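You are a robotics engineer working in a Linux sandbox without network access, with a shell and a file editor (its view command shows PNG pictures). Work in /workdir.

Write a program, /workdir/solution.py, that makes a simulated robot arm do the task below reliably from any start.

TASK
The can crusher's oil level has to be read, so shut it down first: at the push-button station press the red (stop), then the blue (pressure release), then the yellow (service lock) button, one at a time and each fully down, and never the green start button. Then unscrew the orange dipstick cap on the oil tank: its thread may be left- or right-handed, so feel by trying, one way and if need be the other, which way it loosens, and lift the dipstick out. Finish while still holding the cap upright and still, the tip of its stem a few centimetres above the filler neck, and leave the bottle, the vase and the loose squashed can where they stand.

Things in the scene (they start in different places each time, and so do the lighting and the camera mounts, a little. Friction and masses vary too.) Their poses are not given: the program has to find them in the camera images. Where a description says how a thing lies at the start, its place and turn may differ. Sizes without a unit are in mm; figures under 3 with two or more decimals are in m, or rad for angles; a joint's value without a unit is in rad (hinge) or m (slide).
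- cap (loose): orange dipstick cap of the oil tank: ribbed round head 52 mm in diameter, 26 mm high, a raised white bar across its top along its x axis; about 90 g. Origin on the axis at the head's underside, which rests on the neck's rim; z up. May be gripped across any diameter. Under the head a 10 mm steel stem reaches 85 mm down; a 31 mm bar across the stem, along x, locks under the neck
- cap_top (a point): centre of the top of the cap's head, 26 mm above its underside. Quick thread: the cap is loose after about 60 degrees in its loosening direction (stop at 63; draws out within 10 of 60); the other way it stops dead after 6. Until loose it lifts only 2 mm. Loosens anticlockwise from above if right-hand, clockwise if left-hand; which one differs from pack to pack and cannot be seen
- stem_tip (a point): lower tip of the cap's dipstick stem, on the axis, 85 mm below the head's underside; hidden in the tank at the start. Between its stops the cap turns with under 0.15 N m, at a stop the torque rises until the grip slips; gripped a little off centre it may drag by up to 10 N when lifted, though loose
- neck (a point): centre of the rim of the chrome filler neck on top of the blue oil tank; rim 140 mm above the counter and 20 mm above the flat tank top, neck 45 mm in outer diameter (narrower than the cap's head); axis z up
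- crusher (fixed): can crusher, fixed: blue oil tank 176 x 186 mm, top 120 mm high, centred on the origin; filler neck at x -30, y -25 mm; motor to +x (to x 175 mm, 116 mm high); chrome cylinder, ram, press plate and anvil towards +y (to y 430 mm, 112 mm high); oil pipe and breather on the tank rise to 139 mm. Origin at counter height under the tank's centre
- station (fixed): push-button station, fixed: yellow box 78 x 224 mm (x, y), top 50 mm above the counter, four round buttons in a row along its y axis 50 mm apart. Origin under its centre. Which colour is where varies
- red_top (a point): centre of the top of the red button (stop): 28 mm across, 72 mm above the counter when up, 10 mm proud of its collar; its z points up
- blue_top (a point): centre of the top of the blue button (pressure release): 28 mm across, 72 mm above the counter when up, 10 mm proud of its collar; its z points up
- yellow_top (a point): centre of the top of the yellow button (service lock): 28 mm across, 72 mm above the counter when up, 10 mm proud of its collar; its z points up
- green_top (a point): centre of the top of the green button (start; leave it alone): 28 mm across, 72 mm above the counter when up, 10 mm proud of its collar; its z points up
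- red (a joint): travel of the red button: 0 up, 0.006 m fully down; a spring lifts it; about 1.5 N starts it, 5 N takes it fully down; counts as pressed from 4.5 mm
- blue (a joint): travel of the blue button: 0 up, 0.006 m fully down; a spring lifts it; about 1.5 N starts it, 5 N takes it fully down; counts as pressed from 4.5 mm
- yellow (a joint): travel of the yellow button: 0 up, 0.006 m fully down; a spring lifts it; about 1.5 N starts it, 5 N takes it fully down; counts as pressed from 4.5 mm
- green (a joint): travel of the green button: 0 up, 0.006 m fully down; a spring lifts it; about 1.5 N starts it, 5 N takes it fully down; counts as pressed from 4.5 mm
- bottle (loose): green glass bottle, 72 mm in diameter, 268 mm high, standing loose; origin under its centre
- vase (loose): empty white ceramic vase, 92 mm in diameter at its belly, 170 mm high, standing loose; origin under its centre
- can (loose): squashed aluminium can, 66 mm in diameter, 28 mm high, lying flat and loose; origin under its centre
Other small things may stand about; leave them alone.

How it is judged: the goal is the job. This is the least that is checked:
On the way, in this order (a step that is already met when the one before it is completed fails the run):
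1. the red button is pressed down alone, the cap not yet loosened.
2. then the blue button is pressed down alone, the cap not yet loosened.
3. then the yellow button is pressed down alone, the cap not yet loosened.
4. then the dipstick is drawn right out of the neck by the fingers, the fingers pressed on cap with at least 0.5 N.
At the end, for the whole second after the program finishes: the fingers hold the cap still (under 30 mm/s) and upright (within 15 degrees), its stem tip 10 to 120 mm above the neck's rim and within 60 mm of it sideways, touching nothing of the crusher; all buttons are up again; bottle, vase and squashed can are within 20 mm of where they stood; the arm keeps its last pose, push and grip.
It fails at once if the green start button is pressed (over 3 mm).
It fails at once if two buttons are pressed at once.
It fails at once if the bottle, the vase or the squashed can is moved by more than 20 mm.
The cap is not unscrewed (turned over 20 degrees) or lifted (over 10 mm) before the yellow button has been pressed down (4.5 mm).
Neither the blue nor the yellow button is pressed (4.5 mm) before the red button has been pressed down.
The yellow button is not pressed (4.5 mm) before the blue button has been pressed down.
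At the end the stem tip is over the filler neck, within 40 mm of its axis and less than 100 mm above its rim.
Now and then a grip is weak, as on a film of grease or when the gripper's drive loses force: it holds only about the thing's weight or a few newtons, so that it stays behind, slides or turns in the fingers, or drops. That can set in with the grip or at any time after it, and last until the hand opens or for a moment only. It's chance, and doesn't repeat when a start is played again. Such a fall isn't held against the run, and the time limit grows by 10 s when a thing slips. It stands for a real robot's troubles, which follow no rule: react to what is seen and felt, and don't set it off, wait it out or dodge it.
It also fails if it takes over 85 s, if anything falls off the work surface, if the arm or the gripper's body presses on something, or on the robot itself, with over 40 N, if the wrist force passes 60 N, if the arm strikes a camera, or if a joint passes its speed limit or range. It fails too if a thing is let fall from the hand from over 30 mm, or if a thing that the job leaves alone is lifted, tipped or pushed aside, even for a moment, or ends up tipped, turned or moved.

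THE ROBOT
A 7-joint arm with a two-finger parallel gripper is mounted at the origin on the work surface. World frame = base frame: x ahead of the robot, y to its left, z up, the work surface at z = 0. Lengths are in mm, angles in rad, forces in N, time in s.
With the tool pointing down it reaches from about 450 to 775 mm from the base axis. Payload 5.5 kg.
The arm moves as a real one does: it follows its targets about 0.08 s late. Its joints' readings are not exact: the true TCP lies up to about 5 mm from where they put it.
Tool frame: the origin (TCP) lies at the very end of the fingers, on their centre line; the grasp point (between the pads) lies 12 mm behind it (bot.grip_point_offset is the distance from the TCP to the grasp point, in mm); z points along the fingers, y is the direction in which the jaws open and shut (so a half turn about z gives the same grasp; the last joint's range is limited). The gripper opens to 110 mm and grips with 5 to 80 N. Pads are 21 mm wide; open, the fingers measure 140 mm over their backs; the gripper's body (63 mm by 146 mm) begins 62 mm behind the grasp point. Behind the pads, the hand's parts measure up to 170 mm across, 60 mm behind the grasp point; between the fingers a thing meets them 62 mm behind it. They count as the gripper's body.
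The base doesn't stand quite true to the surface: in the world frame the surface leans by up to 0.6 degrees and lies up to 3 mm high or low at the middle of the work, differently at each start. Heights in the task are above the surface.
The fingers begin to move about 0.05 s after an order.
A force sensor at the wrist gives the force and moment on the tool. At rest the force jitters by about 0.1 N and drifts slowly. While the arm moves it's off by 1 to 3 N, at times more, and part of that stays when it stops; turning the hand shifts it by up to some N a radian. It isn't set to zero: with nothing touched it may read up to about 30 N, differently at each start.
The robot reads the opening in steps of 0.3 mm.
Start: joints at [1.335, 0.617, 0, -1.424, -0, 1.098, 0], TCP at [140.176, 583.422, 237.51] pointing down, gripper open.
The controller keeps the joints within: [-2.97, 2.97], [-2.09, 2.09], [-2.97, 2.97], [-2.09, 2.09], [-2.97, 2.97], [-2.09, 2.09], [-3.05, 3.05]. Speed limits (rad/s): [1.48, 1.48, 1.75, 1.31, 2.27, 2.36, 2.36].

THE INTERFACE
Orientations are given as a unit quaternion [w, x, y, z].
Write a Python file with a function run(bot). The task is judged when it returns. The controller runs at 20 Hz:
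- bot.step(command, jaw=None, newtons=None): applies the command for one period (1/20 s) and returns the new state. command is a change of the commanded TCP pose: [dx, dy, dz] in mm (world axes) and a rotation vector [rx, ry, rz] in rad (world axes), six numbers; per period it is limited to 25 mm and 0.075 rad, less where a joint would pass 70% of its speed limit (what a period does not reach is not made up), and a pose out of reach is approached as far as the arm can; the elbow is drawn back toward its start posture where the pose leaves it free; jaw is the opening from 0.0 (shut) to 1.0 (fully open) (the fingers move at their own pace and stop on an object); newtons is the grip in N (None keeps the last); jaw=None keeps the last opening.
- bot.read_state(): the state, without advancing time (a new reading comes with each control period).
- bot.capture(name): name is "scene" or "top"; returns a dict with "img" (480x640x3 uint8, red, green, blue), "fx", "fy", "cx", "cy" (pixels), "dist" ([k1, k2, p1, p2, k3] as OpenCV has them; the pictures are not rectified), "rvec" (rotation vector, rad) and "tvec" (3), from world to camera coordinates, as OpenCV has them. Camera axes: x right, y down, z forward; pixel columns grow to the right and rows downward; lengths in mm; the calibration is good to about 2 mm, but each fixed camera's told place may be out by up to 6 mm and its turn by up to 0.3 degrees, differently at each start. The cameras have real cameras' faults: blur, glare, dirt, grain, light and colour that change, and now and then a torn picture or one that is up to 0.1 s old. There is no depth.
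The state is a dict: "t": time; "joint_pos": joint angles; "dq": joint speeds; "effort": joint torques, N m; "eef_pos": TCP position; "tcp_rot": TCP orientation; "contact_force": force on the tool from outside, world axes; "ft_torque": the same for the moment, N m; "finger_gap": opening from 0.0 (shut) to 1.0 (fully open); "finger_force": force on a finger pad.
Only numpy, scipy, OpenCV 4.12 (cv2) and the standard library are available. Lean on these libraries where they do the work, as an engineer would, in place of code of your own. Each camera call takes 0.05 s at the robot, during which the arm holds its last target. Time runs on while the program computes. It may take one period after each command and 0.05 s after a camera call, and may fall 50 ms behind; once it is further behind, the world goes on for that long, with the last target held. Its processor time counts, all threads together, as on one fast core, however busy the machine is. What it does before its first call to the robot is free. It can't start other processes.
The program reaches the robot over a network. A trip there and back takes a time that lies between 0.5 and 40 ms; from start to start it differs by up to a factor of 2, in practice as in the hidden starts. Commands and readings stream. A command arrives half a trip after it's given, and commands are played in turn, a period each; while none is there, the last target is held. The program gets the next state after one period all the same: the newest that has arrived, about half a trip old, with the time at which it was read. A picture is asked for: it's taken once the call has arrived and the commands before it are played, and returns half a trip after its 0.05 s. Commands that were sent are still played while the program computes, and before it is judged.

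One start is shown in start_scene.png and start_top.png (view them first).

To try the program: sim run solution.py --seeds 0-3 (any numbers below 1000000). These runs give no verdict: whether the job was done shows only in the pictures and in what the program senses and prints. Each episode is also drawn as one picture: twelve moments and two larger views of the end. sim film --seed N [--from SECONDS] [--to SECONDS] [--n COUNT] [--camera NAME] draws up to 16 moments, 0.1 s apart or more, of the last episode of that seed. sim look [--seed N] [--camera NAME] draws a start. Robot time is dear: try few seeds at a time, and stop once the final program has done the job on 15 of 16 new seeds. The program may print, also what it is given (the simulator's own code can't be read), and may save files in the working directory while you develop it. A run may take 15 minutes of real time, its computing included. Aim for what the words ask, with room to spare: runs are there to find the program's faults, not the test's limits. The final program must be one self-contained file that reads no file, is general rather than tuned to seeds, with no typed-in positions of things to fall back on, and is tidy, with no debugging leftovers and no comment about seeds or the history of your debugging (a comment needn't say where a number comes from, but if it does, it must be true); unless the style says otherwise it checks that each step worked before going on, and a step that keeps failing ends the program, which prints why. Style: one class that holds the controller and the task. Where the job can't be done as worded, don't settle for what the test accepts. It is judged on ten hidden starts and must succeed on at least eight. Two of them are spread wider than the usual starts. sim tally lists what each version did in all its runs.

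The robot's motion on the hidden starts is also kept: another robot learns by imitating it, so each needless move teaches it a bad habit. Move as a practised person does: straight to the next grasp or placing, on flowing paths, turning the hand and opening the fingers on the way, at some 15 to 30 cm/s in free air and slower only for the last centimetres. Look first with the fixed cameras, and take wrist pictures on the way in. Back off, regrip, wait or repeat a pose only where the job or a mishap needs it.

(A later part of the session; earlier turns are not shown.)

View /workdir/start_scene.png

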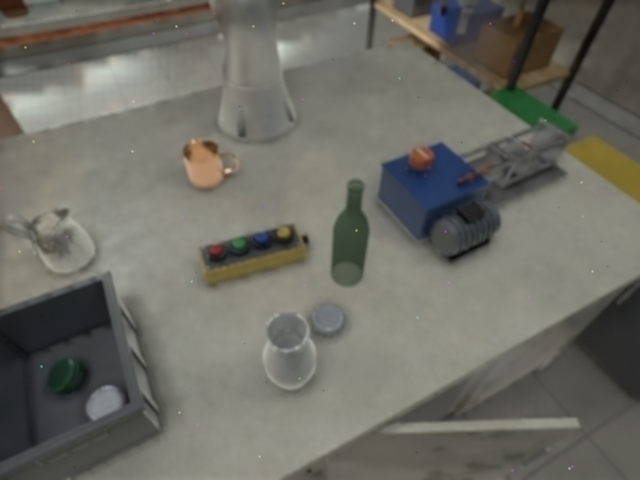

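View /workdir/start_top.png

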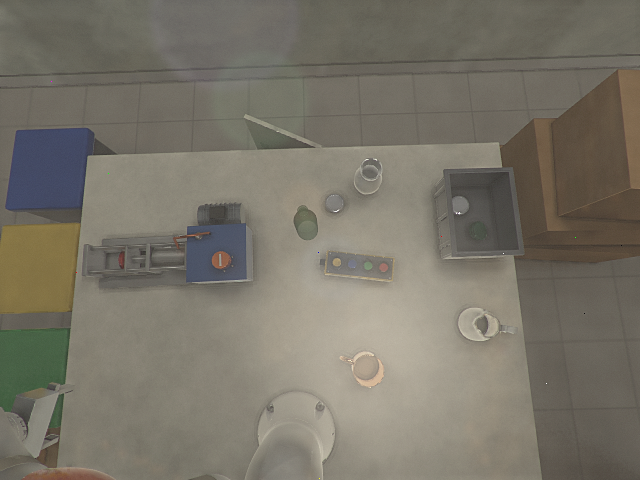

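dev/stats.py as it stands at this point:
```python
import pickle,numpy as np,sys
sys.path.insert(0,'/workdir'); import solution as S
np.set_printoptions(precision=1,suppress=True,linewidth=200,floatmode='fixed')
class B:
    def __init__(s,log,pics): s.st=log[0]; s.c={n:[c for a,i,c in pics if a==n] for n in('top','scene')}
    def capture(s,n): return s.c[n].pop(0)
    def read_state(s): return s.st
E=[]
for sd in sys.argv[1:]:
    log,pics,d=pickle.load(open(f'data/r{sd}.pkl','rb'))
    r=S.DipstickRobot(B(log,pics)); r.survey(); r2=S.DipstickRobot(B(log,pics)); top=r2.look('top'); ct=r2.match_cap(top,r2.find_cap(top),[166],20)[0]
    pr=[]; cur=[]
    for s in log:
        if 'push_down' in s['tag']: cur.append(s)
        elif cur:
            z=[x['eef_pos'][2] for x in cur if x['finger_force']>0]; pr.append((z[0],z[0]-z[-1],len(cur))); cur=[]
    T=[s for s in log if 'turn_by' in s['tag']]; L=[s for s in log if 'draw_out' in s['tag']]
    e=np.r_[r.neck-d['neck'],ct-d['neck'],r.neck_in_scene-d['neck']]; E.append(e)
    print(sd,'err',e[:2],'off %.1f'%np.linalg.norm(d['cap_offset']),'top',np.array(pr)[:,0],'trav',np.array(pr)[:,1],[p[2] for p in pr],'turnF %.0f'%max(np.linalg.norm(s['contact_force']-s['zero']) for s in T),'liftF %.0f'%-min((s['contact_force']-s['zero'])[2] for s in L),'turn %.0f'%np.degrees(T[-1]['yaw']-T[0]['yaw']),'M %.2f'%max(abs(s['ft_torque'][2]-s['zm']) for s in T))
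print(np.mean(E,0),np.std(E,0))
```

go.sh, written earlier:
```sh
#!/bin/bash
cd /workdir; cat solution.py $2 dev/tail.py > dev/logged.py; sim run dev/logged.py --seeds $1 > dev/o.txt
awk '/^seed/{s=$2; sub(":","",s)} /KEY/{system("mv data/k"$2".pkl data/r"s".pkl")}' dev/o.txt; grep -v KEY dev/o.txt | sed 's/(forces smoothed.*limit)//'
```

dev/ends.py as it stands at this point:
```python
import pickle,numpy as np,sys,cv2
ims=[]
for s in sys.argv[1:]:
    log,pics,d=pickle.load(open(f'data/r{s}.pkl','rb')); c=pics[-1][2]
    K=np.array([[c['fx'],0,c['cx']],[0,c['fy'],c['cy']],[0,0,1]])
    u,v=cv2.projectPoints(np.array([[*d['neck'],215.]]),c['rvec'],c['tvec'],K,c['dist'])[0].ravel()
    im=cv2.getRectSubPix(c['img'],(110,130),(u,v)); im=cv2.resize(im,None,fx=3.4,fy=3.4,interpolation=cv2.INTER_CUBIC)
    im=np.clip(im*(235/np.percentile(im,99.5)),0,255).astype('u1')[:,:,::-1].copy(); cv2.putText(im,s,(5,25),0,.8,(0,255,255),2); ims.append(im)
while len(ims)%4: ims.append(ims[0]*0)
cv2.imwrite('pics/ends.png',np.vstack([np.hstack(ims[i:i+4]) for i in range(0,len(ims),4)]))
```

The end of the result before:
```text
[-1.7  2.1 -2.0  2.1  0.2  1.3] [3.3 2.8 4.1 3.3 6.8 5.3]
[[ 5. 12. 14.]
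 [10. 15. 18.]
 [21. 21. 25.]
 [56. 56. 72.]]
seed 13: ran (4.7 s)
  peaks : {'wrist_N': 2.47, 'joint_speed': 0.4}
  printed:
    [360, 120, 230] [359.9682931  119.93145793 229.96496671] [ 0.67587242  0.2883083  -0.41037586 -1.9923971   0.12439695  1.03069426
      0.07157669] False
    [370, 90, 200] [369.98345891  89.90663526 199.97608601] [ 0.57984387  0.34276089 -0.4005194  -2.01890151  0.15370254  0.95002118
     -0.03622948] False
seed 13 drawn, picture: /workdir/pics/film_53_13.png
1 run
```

```bash
cd /workdir; sed -n 1,330p solution.py; awk 'length>115' solution.py; python3 -m pyflakes solution.py 2>&1 | head
```

```text
"""Shut the can crusher down (red, blue, yellow), then unscrew and lift out its dipstick.

Lengths are in mm, angles in rad, forces in N, moments in N m. "Yaw" is the direction, seen
from above, in which the jaws open; the fingers point down throughout.
"""
import itertools

import cv2
import numpy as np
from scipy.interpolate import BSpline
from scipy.spatial.transform import Rotation

# The things
COLOURS = ("red", "blue", "yellow", "green")
PRESS_ORDER = ("red", "blue", "yellow")
BUTTON_Z, BUTTON_R, BUTTON_PITCH, BUTTON_TRAVEL = 72.0, 14.0, 50.0, 6.0
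BUTTON_START_N, BUTTON_FULL_N = 1.5, 5.0
RIM_Z, CAP_H, CAP_R, STEM = 140.0, 26.0, 26.0, 85.0
FACE_LEVELS = CAP_H * np.array([1.0])           # what of the head shows from above,
SIDE_LEVELS = CAP_H * np.array([0.3, 0.6, 0.9])  # and at a slant
TANK_Z, TANK_R = 120.0, 128.0                   # top, and from the middle to a corner
LOOSE_STOP, DEAD_STOP = np.radians(63), np.radians(6)
BOTTLE_SHAPE = ((36.0, 210.0), (16.0, 268.0))   # (radius, height) of upright cylinders
VASE_SHAPE = ((46.0, 120.0), (37.0, 170.0))
VASE_H, VASE_RIM_R = 170.0, 33.0
WORK_CENTRE, WORK_HALF = (560.0, 0.0), (360.0, 620.0)   # the part of the counter that is searched

# The robot
DT = 0.05
JAW_SPAN = 110.0
JOINT_SPEEDS = np.array([1.48, 1.48, 1.75, 1.31, 2.27, 2.36, 2.36])
MIN_REACH, WRIST_TO_TCP = 420.0, 284.0
HAND_SHAPE = ((0.0, 12.0, 58.0),                # (height above the TCP, half width, half length)
              (60.0, 33.0, 85.0),
              (158.0, 70.0, 70.0))
UP = np.array([0.0, 0.0, 1.0])

# Motion and feel
SPEED, RADIAL_SPEED, ACCEL = 280.0, 160.0, 800.0
CLEARANCE = 25.0
HEIGHT_DOUBT = 12.0                             # of a button's top, until one has been touched
TOUCH_SPEED, CREEP_SPEED = 20.0, 2.4
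BOTTOM_N, BUMP_N, JAM_N = 8.0, 20.0, 16.0
LIGHT_GRIP, FIRM_GRIP = 5.0, 20.0
CAP_JAW = 92.0 / JAW_SPAN
GIVE = np.array([0.022, 0.022, 0.005])          # mm per N and period
FEEL_RATE, SEARCH_RATE, TURN_RATE = 0.3, 0.5, 1.0
STOP_MOMENT = 0.35
MOMENT_DRIFT = 1.0                              # per rad; a slower rise is the sensor, not a stop
TIP_HEIGHT = 40.0


class Failed(Exception):
    """A step could not be done; the program ends."""


class Slipped(Exception):
    """The cap did not follow the fingers; it has to be gripped anew."""


class DipstickRobot:
    """Vision, motion and force control of the arm, and the task itself."""

    def __init__(self, bot):
        self.bot = bot
        self.state = bot.read_state()
        self.pos = np.array(self.state["eef_pos"], float)       # commanded pose
        self.rot = Rotation.from_quat(np.roll(self.state["tcp_rot"], -1))
        self.yaw = self.heading(self.rot.apply([0, 1, 0]))
        self.saturated = False          # the controller may have cut a command short
        self.zero_force = np.zeros(3)
        self.zero_moment = 0.0
        self.buttons = {}               # colour -> xy
        self.obstacles = []             # (xy, radius, height)
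        self.neck = None                # xy, as best known
        self.neck_in_scene = None       # xy, as the scene camera alone places it
        self.seat_z = RIM_Z             # TCP height for gripping the seated cap
        self.cap_offset = np.zeros(2)   # from the TCP to the axis of the gripped cap
        self.most_sag = 12.0            # how low in the fingers the lifted cap may seem to hang

    # ------------------------------------------------------------------ the task

    def run(self):
        try:
            self.survey()
            self.shut_down()
            self.reach_cap()
            self.take_dipstick()
        except Failed as reason:
            print(f"Stopped: {reason}")
        else:
            print("Done: crusher shut down, dipstick held above the neck.")

    def shut_down(self):
        """Press the three buttons in turn with the shut fingers."""
        spots = [self.buttons[colour] for colour in PRESS_ORDER]
        row = self.heading(spots[1] - spots[0])
        yaw = self.clear_yaw(spots, BUTTON_Z - BUTTON_TRAVEL, row)
        top = None
        for colour, xy in zip(PRESS_ORDER, spots):
            if top is None:
                path = self.plan(np.append(xy, BUTTON_Z + HEIGHT_DOUBT), yaw, rise=0.0)
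            else:
                path = self.hop(np.append(xy, top + 4.0))
            self.follow(path, yaw, jaw=0.0, end_speed=TOUCH_SPEED)
            top = self.press(colour)
        self.seat_z = RIM_Z + 0.7 * (top - BUTTON_Z)    # most of the height error holds at the tank too

    def reach_cap(self):
        """Bring the open fingers down around the cap."""
        yaw = self.clear_yaw([self.neck], self.seat_z, self.heading(self.neck) + np.pi / 2,
                             sweep=LOOSE_STOP)
        goal = np.append(self.neck, self.seat_z)
        arch = self.plan(goal + (CAP_H + CLEARANCE) * UP, yaw, rise=60.0)
        self.follow(np.vstack([self.pos, arch, goal]), yaw, jaw=CAP_JAW, gentle=CAP_H + 10.0)

    def take_dipstick(self):
        """Feel which way the cap loosens, turn it to that stop and draw it out."""
        home_yaw = self.yaw
        way = 1.0                   # anticlockwise first: most threads are right-handed
        untouched = True            # the cap still stands as it was found
        span = LOOSE_STOP           # turn expected before the stop, None if unknown
        must_turn, holding = True, False
        for _ in range(10):
            try:
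                if not holding:
                    self.grip_cap()
                    holding = True
                just_turned = must_turn
                if must_turn:
                    turned = self.turn_to_stop(way, span, wary=untouched)
                    dead_stop = untouched and turned < 0.4 * LOOSE_STOP
                    untouched, must_turn = False, dead_stop
                    if dead_stop:
                        way, span = -way, DEAD_STOP + LOOSE_STOP
                        continue
                if self.draw_out():
                    return
                print("The cap is still locked; turning it again.")
                way, span = (-way, DEAD_STOP + LOOSE_STOP) if just_turned else (way, None)
                self.start_over(home_yaw, turn_back=False)
                must_turn, holding = True, False
            except Slipped as reason:
                print(f"Slip: {reason}; gripping anew.")
                self.start_over(home_yaw, turn_back=must_turn)
                if holding:
                    untouched, span, holding = False, None, False
        raise Failed("the dipstick would not come out")

    # ------------------------------------------------------------------ buttons

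    def press(self, colour):
        """Push the button under the fingers to its stop and let it up; returns its top's height."""
        for _ in range(2):
            top, bottom = self.push_down()
            sprung = top - bottom > 0.75 * BUTTON_TRAVEL
            if sprung:
                return top
            print(f"The {colour} button gave only {top - bottom:.1f} mm.")
            self.follow([self.pos, np.append(self.pos[:2], top + 8.0)])
            self.settle()
        raise Failed(f"the {colour} button does not go down")

    def push_down(self):
        """Descend until a hard stop; returns the heights of the first touch and of the stop.

        The arm is far too stiff to meet the stop at speed, so the first touch on the spring
        is used to foresee the stop, and the last fraction of a millimetre is crept.
        """
        spring = (BUTTON_FULL_N - BUTTON_START_N) / BUTTON_TRAVEL
        idle = [self.state["contact_force"][2]]
        free_z, top = self.state["eef_pos"][2], None
        while self.pos[2] > BUTTON_Z - BUTTON_TRAVEL - HEIGHT_DOUBT:
            room = np.inf if top is None else self.pos[2] - (top - BUTTON_TRAVEL)
            self.step(self.pos - np.clip(room, CREEP_SPEED * DT, TOUCH_SPEED * DT) * UP)
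            z, raw = self.state["eef_pos"][2], self.state["contact_force"][2]
            on_wrist = raw - np.median(idle[-5:])
            on_pads = 2 * self.state["finger_force"]
            if top is None:
                if on_pads > 0.4:
                    top = free_z
                elif on_wrist > 3.0 and len(idle) > 2:
                    top = z + min((on_wrist - BUTTON_START_N) / spring, BUTTON_TRAVEL / 2)
                else:
                    free_z = z
                    idle.append(raw)
            if top is not None and max(on_wrist, on_pads) > BOTTOM_N:
                return top, z
        raise Failed("no button was felt under the fingers")

    # ------------------------------------------------------------------ the cap

    def grip_cap(self):
        """Shut the jaws lightly, let the cap draw the hand to its middle, then grip firmly."""
        self.tare()
        self.cap_offset = np.zeros(2)
        for count in range(40):
            across = np.array([np.cos(self.yaw), np.sin(self.yaw), 0.0])
            push = self.force() @ across
            slack = self.gap() - 2 * CAP_R
            if count > 4 and abs(push) < (6.0 if slack < 1.0 else 3.0):
                break
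            shift = self.give()
            if slack > 1.0 and abs(push) > 3.0:
                shift += np.sign(push) * min(0.2 * slack, 1.5) * across
            self.step(self.pos + shift, jaw=0.0, newtons=LIGHT_GRIP)
        for _ in range(2):
            self.step(self.pos + self.give(), newtons=FIRM_GRIP)
        if abs(self.gap() - 2 * CAP_R) > 5.0:
            raise Slipped(f"the jaws shut to {self.gap():.0f} mm, not on the cap's head")

    def check_grip(self):
        if abs(self.gap() - 2 * CAP_R) > 5.0:
            raise Slipped("the cap left the fingers")
        if self.state["finger_force"] < 0.7 * FIRM_GRIP:
            raise Slipped("the grip lost its force")

    def turn_to_stop(self, way, span, wary):
        """Turn the cap about its own axis until a stop is felt; returns the angle turned.

        It turns slowly where a stop is due: near span and, if wary, at the outset.
        """
        start, rate = self.yaw, 0.0
        while (turned := abs(self.yaw - start)) < DEAD_STOP + LOOSE_STOP + np.radians(14):
            if span is None:
                wanted = SEARCH_RATE
            elif wary and turned < DEAD_STOP + np.radians(6):
                wanted = FEEL_RATE
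            else:
                wanted = np.clip(5.0 * (span - turned), FEEL_RATE, TURN_RATE)
            rate = min(wanted, rate + 0.2)
            self.turn_by(way * rate * DT)
            self.check_grip()
            if -way * self.cap_moment() > STOP_MOMENT:
                turned = abs(self.yaw - start)
                for _ in range(3):
                    self.turn_by(-way * np.radians(1.7))
                return turned
        raise Slipped("no stop was felt, so the fingers turned on the cap")

    def turn_by(self, angle):
        """One period of turning; sideways forces both move the hand and correct the axis."""
        shift = self.give()
        offset = self.cap_offset + 2.5 * np.sign(angle) * np.array([-shift[1], shift[0]])
        axis = self.pos[:2] + shift[:2] + offset
        self.cap_offset = Rotation.from_rotvec(angle * UP).apply(np.append(offset, 0.0))[:2]
        self.step(np.append(axis - self.cap_offset, self.pos[2] + shift[2]), self.yaw + angle)
        drift = MOMENT_DRIFT * abs(angle)
        self.zero_moment += np.clip(self.cap_moment(), -drift, drift)

    def draw_out(self):
        """Lift the cap until its tip is above the neck; returns False if it is still locked."""
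        self.neck = self.pos[:2] + self.cap_offset
        start, goal, speed = self.pos[2], self.seat_z + STEM + TIP_HEIGHT, 0.0
        while (left := goal - self.pos[2]) > 0.01:
            limit = 10.0 if self.pos[2] - start < 4.5 else 160.0
            speed = min(limit, speed + 0.6 * ACCEL * DT, np.sqrt(ACCEL * left))
            in_neck = self.pos[2] < self.seat_z + STEM
            sideways = self.give() * [1, 1, 0] * in_neck
            self.step(self.pos + sideways + min(speed * DT, left) * UP)
            self.check_grip()
            if -self.force()[2] > JAM_N:
                self.step(self.pos - 1.5 * UP)
                return False
        self.settle()
        seen = self.sight_cap(STEM + TIP_HEIGHT)
        self.step()
        self.check_grip()
        if seen is not None and -seen[0] > self.most_sag:
            self.most_sag += 6.0        # in case the camera errs: the tip's height has room for it
            raise Slipped("the cap has slid down in the fingers")
        return True

    def put_down(self):
        """Lower the held cap, gripped so lightly that it slides rather than jams."""
        speed = 0.0
        while (left := self.pos[2] - self.seat_z) > 0.01 and self.state["finger_force"] > 0.1:
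            if self.force()[2] > JAM_N:
                if left > CAP_H + 4.0:
                    raise Failed("the dipstick will not go back into the neck")
                return
            speed = min(120.0, speed + ACCEL * DT, np.sqrt(0.5 * ACCEL * left))
            sideways = self.give() * [1, 1, 0]
            self.step(self.pos + sideways - min(speed * DT, left) * UP, newtons=1.5 * LIGHT_GRIP)

    def start_over(self, home_yaw, turn_back):
        """Leave the cap in the neck, open the hand and bring it around the cap again."""
        if self.pos[2] < self.seat_z + 2.0:
            self.neck = self.pos[:2] + self.cap_offset
        self.put_down()
        for _ in range(4):
            self.step(jaw=CAP_JAW, newtons=LIGHT_GRIP)
        if self.pos[2] > self.seat_z + 2 * CAP_H:       # it fell from where its bar was out
            seen = self.sight_cap(0.0)
            if seen is None or np.hypot(*seen) > 11.0:
                self.nudge_cap(home_yaw)
        self.follow([self.pos, np.append(self.neck, self.seat_z)],
                    home_yaw if turn_back else self.yaw, jaw=CAP_JAW, gentle=CAP_H + 10.0)

    def nudge_cap(self, home_yaw):
        """Centre a cap that leans on the rim, from two sides, so that it sinks into the neck."""
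        side = np.pi / 4 if self.yaw > home_yaw else -np.pi / 4
        around = np.append(self.neck, self.seat_z + CAP_H)
        for yaw in (home_yaw + side, home_yaw - side):
            self.follow([self.pos, around], yaw, jaw=1.0, gentle=2 * CAP_H)
            loose = (2 * CAP_R + 4.0) / JAW_SPAN
            for jaw in [*np.linspace(1.0, loose, 12), *[loose] * 5, *[1.0] * 4]:
                self.step(jaw=jaw)
            seen = self.sight_cap(0.0)
            if seen is not None and np.hypot(*seen) < 11.0:
                return
        if seen is None:
            raise Failed("the cap fell and is no longer in the neck")

    # ------------------------------------------------------------------ arm control and feel

    @staticmethod
    def heading(vector):
        return np.arctan2(vector[1], vector[0])

    def step(self, pos=None, yaw=None, jaw=None, newtons=None):
        """Command a pose for one period. Inside its least reach the hand leans to get there."""
        pos = self.pos if pos is None else np.array(pos, float)
        yaw = self.yaw if yaw is None else yaw
        radius = np.hypot(*pos[:2])
        lean = max(0.0, MIN_REACH - radius) / WRIST_TO_TCP
        rot = (Rotation.from_rotvec(lean * np.cross(UP, pos) / radius)
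               * Rotation.from_euler("xz", [np.pi, yaw + np.pi / 2]))
        command = np.concatenate([pos - self.pos, (rot * self.rot.inv()).as_rotvec()])
        self.state = self.bot.step(command, jaw, newtons)
```

```bash
cd /workdir; python3 - <<'E'
s=open('solution.py').read()
def rep(a,b):
    global s
    assert s.count(a)==1,a; s=s.replace(a,b)
rep("the fingers point down throughout.","the fingers point down.")
rep("""        while (left := self.pos[2] - self.seat_z) > 0.01 and self.state["finger_force"] > 0.1:
""","""        while (left := self.pos[2] - self.seat_z) > 0.01:
            if self.gap() < 2 * CAP_R - 5.0 or self.state["finger_force"] < 0.1:
                return      # the head is no longer between the pads
""")
rep("""            sprung = top - bottom > 0.75 * BUTTON_TRAVEL
            if sprung:""","""            if top - bottom > 0.75 * BUTTON_TRAVEL:""")
rep("""FACE_LEVELS = CAP_H * np.array([1.0])           # what of the head shows from above,
SIDE_LEVELS = CAP_H * np.array([0.3, 0.6, 0.9])  # and at a slant""","""FACE_LEVELS = np.array([CAP_H])                 # levels of the head that show from above,
SIDE_LEVELS = np.array([8.0, 16.0, 23.0])       # and at a slant""")
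open('solution.py','w').write(s)
E
cat > dev/crop.py <<'E'
import sys,glob,cv2,numpy as np,os
ims=[]
for s in sys.argv[1:]:
    f=max(glob.glob(f'pics/film_*_{s}.png'),key=os.path.getmtime); im=cv2.imread(f)[675:1075,640:1200].copy()
    im=np.clip(im*(240/np.percentile(im,99.5)),0,255).astype('u1'); cv2.putText(im,s,(5,25),0,.8,(0,255,255),2); ims.append(im)
while len(ims)%3: ims.append(ims[0]*0)
cv2.imwrite('pics/ends.png',np.vstack([np.hstack(ims[i:i+3]) for i in range(0,len(ims),3)]))
E
sim run solution.py --seeds 100-107 | grep -v drawn | sed 's/(forces smoothed.*limit)//'; python3 dev/crop.py $(seq 100 107)
```

View /workdir/pics/ends.png

```text
seed 100: ran (17.42 s, 0.07 s of it while the program computed)
  peaks : {'wrist_N': 9.84, 'joint_speed': 0.38}
  printed:
    Done: crusher shut down, dipstick held above the neck.
seed 101: ran (18.32 s, 0.07 s of it while the program computed)
  peaks : {'wrist_N': 10.39, 'joint_speed': 0.44}
  printed:
    Done: crusher shut down, dipstick held above the neck.
seed 102: ran (17.52 s, 0.06 s of it while the program computed)
  peaks : {'wrist_N': 10.36, 'joint_speed': 0.38}
  printed:
    Done: crusher shut down, dipstick held above the neck.
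seed 103: ran (18.83 s, 0.07 s of it while the program computed)
  peaks : {'wrist_N': 10.91, 'joint_speed': 0.44}
  printed:
    Done: crusher shut down, dipstick held above the neck.
seed 104: ran (17.68 s, 0.07 s of it while the program computed)
  peaks : {'wrist_N': 12.1, 'joint_speed': 0.46}
  printed:
    Done: crusher shut down, dipstick held above the neck.
seed 105: ran (18.42 s, 0.07 s of it while the program computed)
  peaks : {'wrist_N': 10.71, 'joint_speed': 0.39}
  printed:
    Done: crusher shut down, dipstick held above the neck.
seed 106: ran (18.33 s, 0.07 s of it while the program computed)
  peaks : {'wrist_N': 10.5, 'joint_speed': 0.43}
  printed:
    Done: crusher shut down, dipstick held above the neck.
seed 107: ran (18.27 s, 0.07 s of it while the program computed)
  peaks : {'wrist_N': 10.18, 'joint_speed': 0.41}
  printed:
    Done: crusher shut down, dipstick held above the neck.
8 run
```

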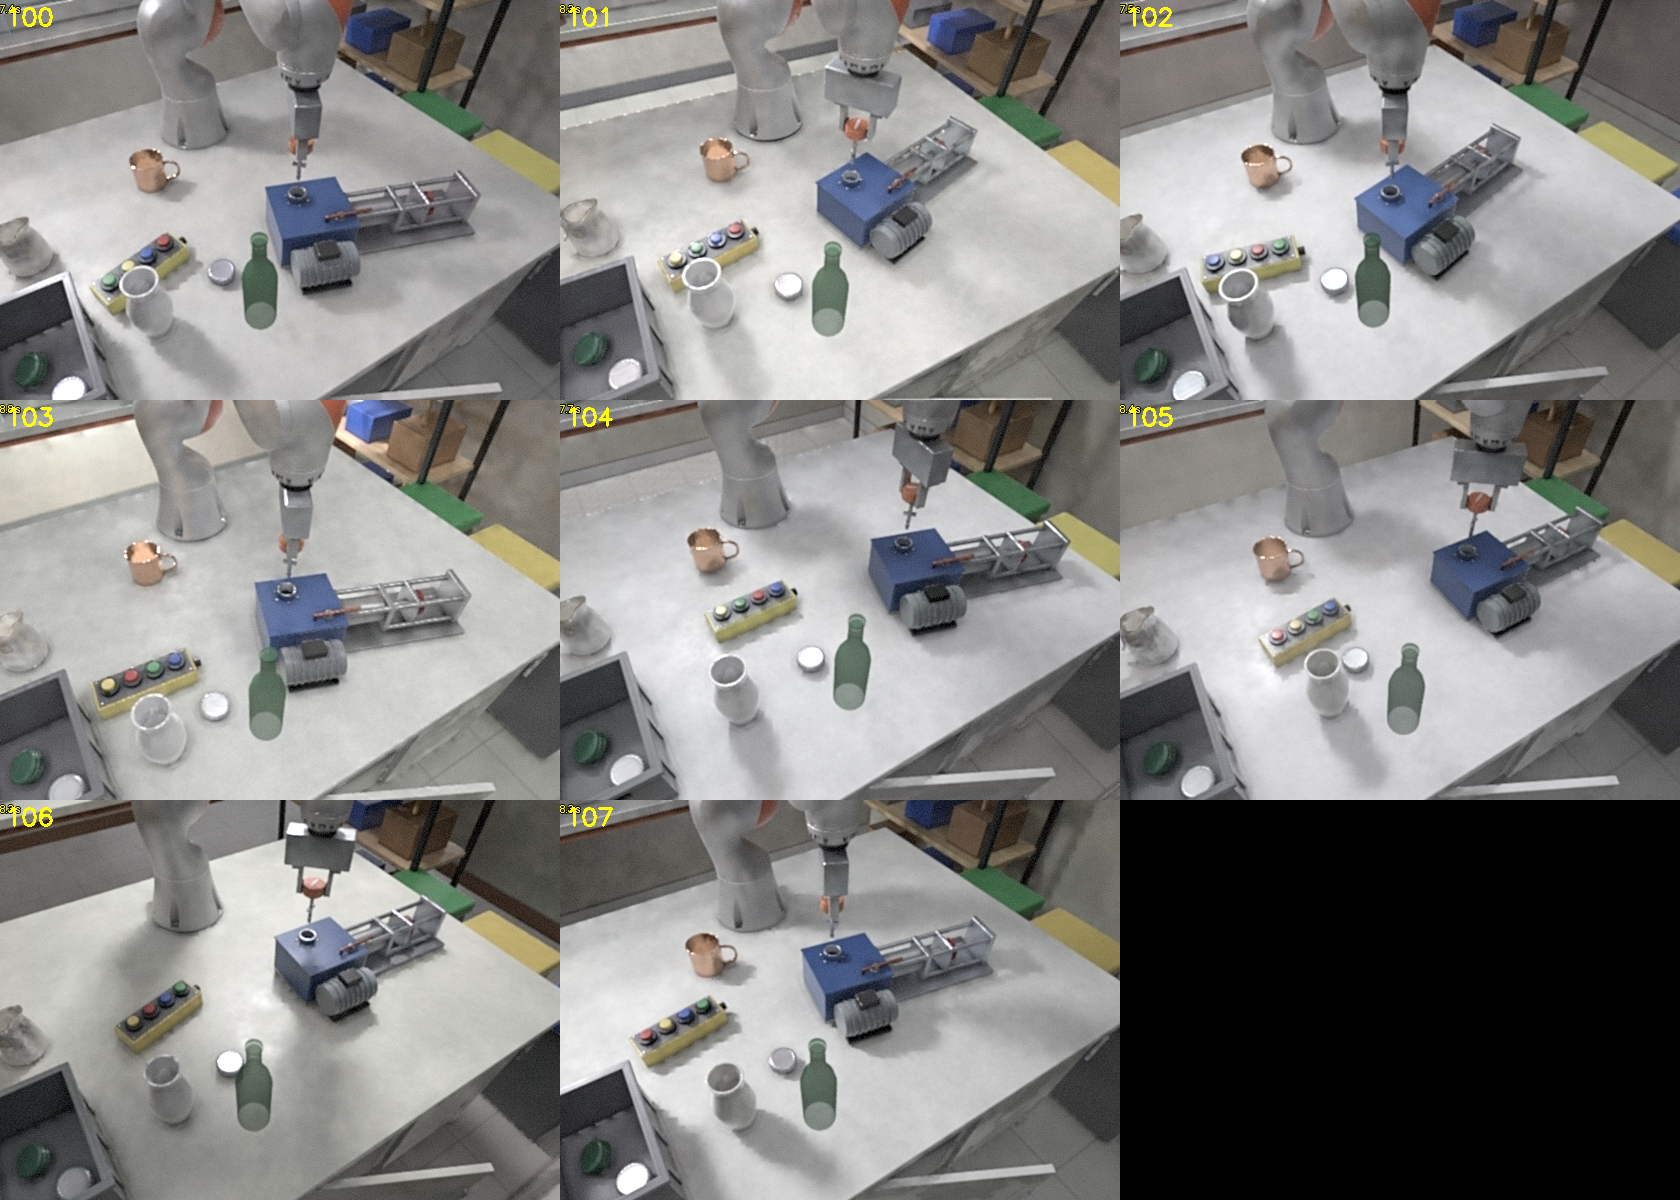

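```bash
cd /workdir; sim run solution.py --seeds 108-115 | grep -v drawn | sed 's/(forces smoothed.*limit)//'; python3 dev/crop.py $(seq 108 115); sim film --seed 100 --from 3.6 --to 9.6 --n 12 --camera scene; cp pics/part_*_100.png pics/order.png; sim tally | tail -8
```

View /workdir/pics/ends.png

View /workdir/pics/order.png

```text
seed 108: ran (18.87 s, 0.07 s of it while the program computed)
  peaks : {'wrist_N': 9.6, 'joint_speed': 0.38}
  printed:
    Done: crusher shut down, dipstick held above the neck.
seed 109: ran (17.84 s, 0.08 s of it while the program computed)
  peaks : {'wrist_N': 9.85, 'joint_speed': 0.48}
  printed:
    Done: crusher shut down, dipstick held above the neck.
seed 110: ran (18.88 s, 0.07 s of it while the program computed)
  peaks : {'wrist_N': 10.73, 'joint_speed': 0.47}
  printed:
    Slip: the grip lost its force; gripping anew.
    Done: crusher shut down, dipstick held above the neck.
seed 111: ran (27.38 s, 0.07 s of it while the program computed)
  peaks : {'wrist_N': 10.27, 'joint_speed': 0.52}
  printed:
    Slip: no stop was felt, so the fingers turned on the cap; gripping anew.
    Slip: no stop was felt, so the fingers turned on the cap; gripping anew.
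    Done: crusher shut down, dipstick held above the neck.
seed 112: ran (17.39 s, 0.08 s of it while the program computed)
  peaks : {'wrist_N': 10.37, 'joint_speed': 0.43}
  printed:
    Done: crusher shut down, dipstick held above the neck.
seed 113: ran (18.44 s, 0.08 s of it while the program computed)
  peaks : {'wrist_N': 9.77, 'joint_speed': 0.44}
  printed:
    Done: crusher shut down, dipstick held above the neck.
seed 114: ran (17.0 s, 0.09 s of it while the program computed)
  peaks : {'wrist_N': 9.62, 'joint_speed': 0.39}
  printed:
    Done: crusher shut down, dipstick held above the neck.
seed 115: ran (17.82 s, 0.07 s of it while the program computed)
  peaks : {'wrist_N': 10.96, 'joint_speed': 0.42}
  printed:
    Done: crusher shut down, dipstick held above the neck.
8 run
picture: /workdir/pics/part_1_100.png
version 9, dev/logged.py: 3 runs, on seeds 17-18,20; peak wrist force 37 N, highest fall 87 mm, largest shift of a thing to be left alone 0 mm
version 10, dev/logged.py: 1 runs, on seeds 21; peak wrist force 11 N, highest fall 1 mm, largest shift of a thing to be left alone 0 mm
version 11, dev/logged.py: 1 runs, on seeds 22; peak wrist force 10 N, highest fall 37 mm, largest shift of a thing to be left alone 0 mm
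version 12, dev/logged.py: 1 runs, on seeds 10; peak wrist force 43 N, highest fall 0 mm, largest shift of a thing to be left alone 0 mm
version 13, dev/logged.py: 1 runs, on seeds 10; peak wrist force 24 N, highest fall 0 mm, largest shift of a thing to be left alone 0 mm
version 14, dev/logged.py: 6 runs, on seeds 0-3,6-7; peak wrist force 13 N, highest fall 0 mm, largest shift of a thing to be left alone 0 mm
version 15, dev/logged.py: 1 runs, on seeds 13; peak wrist force 2 N, highest fall 0 mm, largest shift of a thing to be left alone 0 mm
version 16, solution.py as it stands: 16 runs, on seeds 100-115; peak wrist force 12 N, highest fall 0 mm, largest shift of a thing to be left alone 0 mm
```

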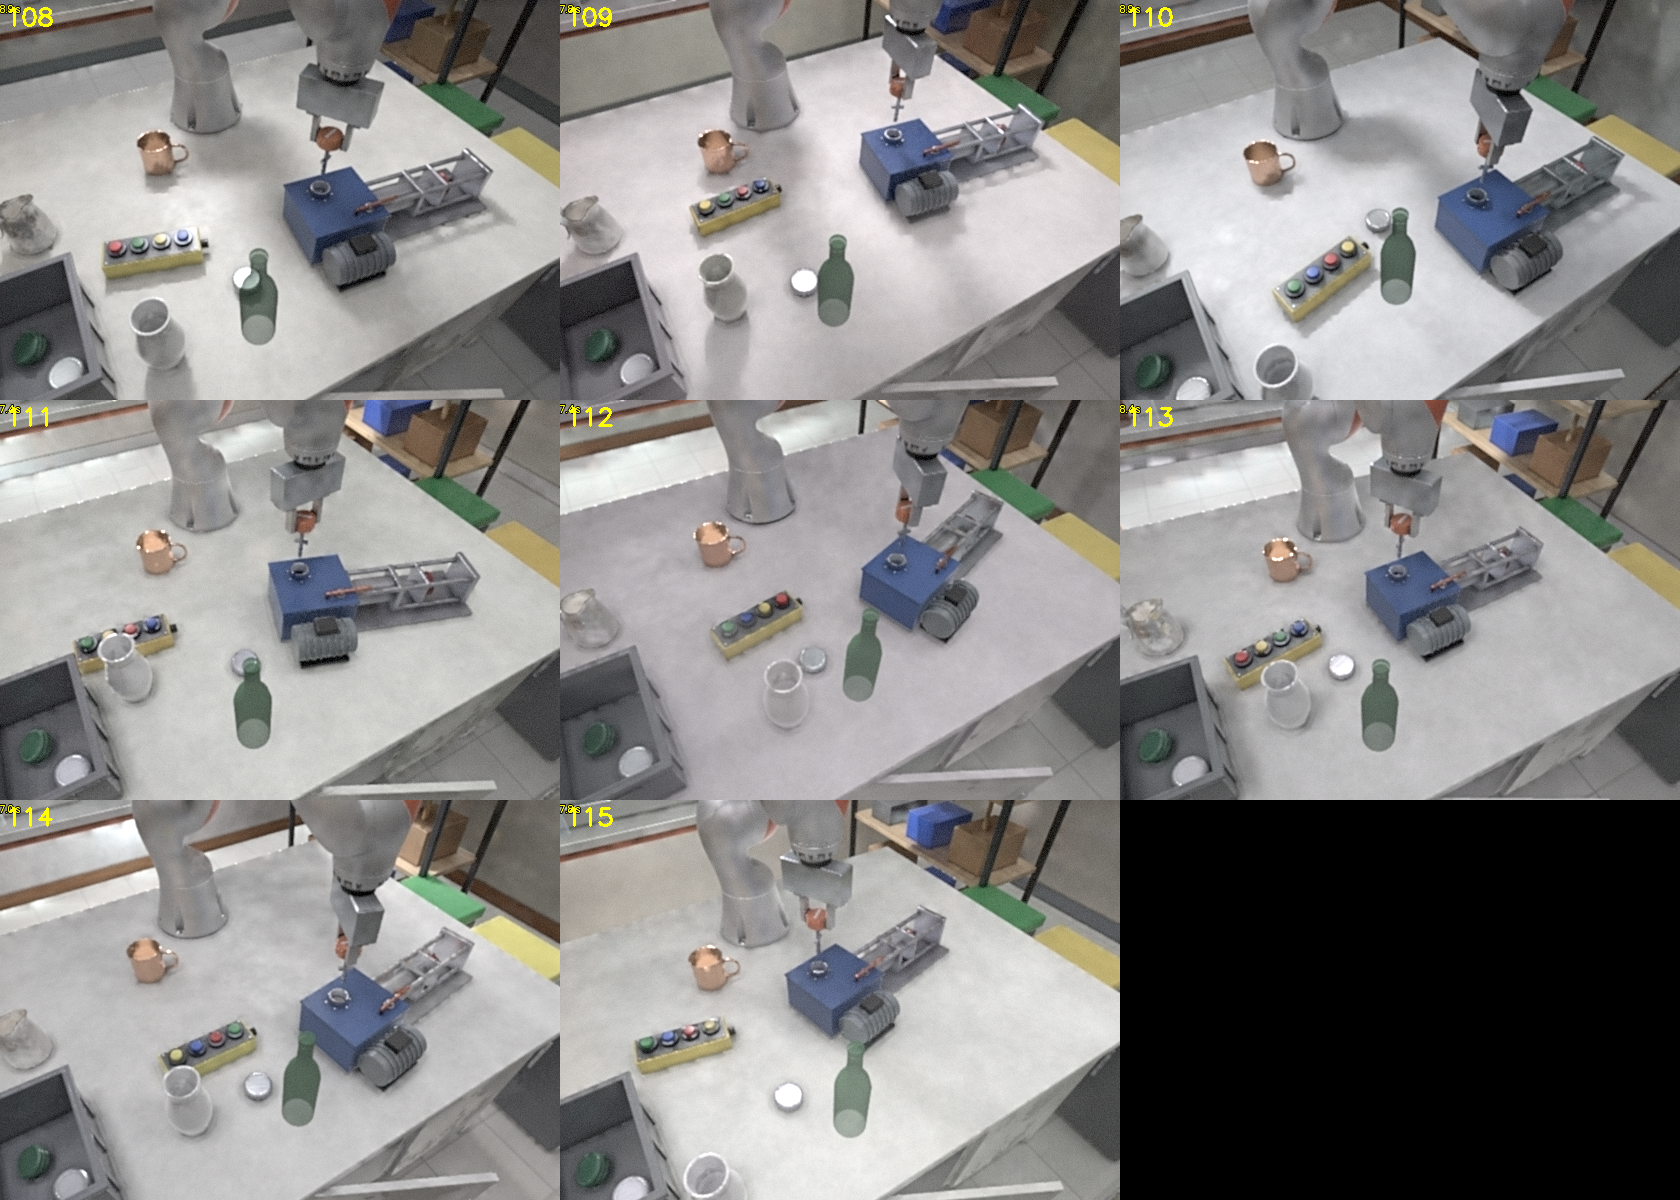

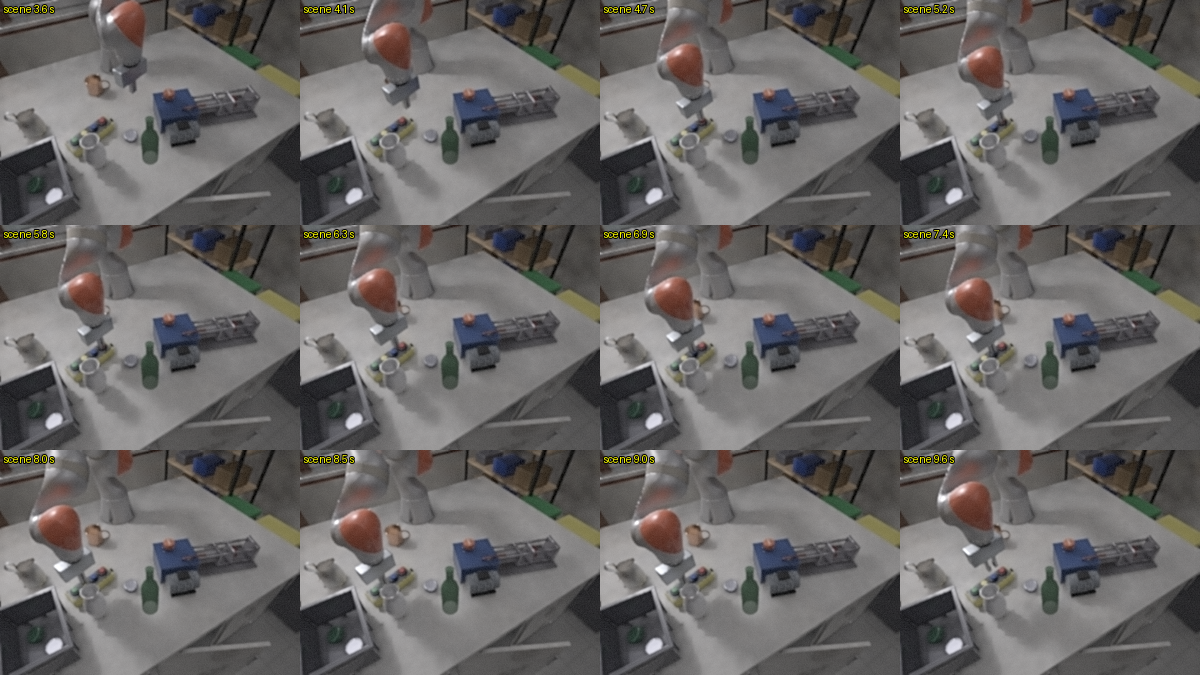

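```bash
cd /workdir; dev/go.sh 111 | grep -v drawn; python3 dev/stats.py 111 | head -1; sim tally | cut -c1-170; grep -nE "seed|print\(|open\(" solution.py
```

```text
seed 111: ran (18.08 s, 0.07 s of it while the program computed)
  peaks : {'wrist_N': 10.21, 'joint_speed': 0.39}
  printed:
    Done: crusher shut down, dipstick held above the neck.
1 run
111 err [0.9 0.5] off 1.0 top [74.4 74.7 75.1] trav [5.5 6.2 6.2] [22, 22, 16] turnF 6 liftF 2 turn 62 M 0.60
versions 1-5: 35 runs
version 6, dev/logged.py: 1 runs, on seeds 16; peak wrist force 11 N, highest fall 24 mm, largest shift of a thing to be left alone 0 mm
version 7, dev/logged.py: 2 runs, on seeds 17-18; peak wrist force 13 N, highest fall 97 mm, largest shift of a thing to be left alone 0 mm
version 8, dev/logged.py: 1 runs, on seeds 19; peak wrist force 33 N, highest fall 0 mm, largest shift of a thing to be left alone 0 mm
version 9, dev/logged.py: 3 runs, on seeds 17-18,20; peak wrist force 37 N, highest fall 87 mm, largest shift of a thing to be left alone 0 mm
version 10, dev/logged.py: 1 runs, on seeds 21; peak wrist force 11 N, highest fall 1 mm, largest shift of a thing to be left alone 0 mm
version 11, dev/logged.py: 1 runs, on seeds 22; peak wrist force 10 N, highest fall 37 mm, largest shift of a thing to be left alone 0 mm
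version 12, dev/logged.py: 1 runs, on seeds 10; peak wrist force 43 N, highest fall 0 mm, largest shift of a thing to be left alone 0 mm
version 13, dev/logged.py: 1 runs, on seeds 10; peak wrist force 24 N, highest fall 0 mm, largest shift of a thing to be left alone 0 mm
version 14, dev/logged.py: 6 runs, on seeds 0-3,6-7; peak wrist force 13 N, highest fall 0 mm, largest shift of a thing to be left alone 0 mm
version 15, dev/logged.py: 1 runs, on seeds 13; peak wrist force 2 N, highest fall 0 mm, largest shift of a thing to be left alone 0 mm
version 16, solution.py as it stands: 16 runs, on seeds 100-115; peak wrist force 12 N, highest fall 0 mm, largest shift of a thing to be left alone 0 mm
version 17, dev/logged.py: 1 runs, on seeds 111; peak wrist force 10 N, highest fall 0 mm, largest shift of a thing to be left alone 0 mm
90:            print(f"Stopped: {reason}")
92:            print("Done: crusher shut down, dipstick held above the neck.")
139:                print("The cap is still locked; turning it again.")
144:                print(f"Slip: {reason}; gripping anew.")
158:            print(f"The {colour} button gave only {top - bottom:.1f} mm.")
```

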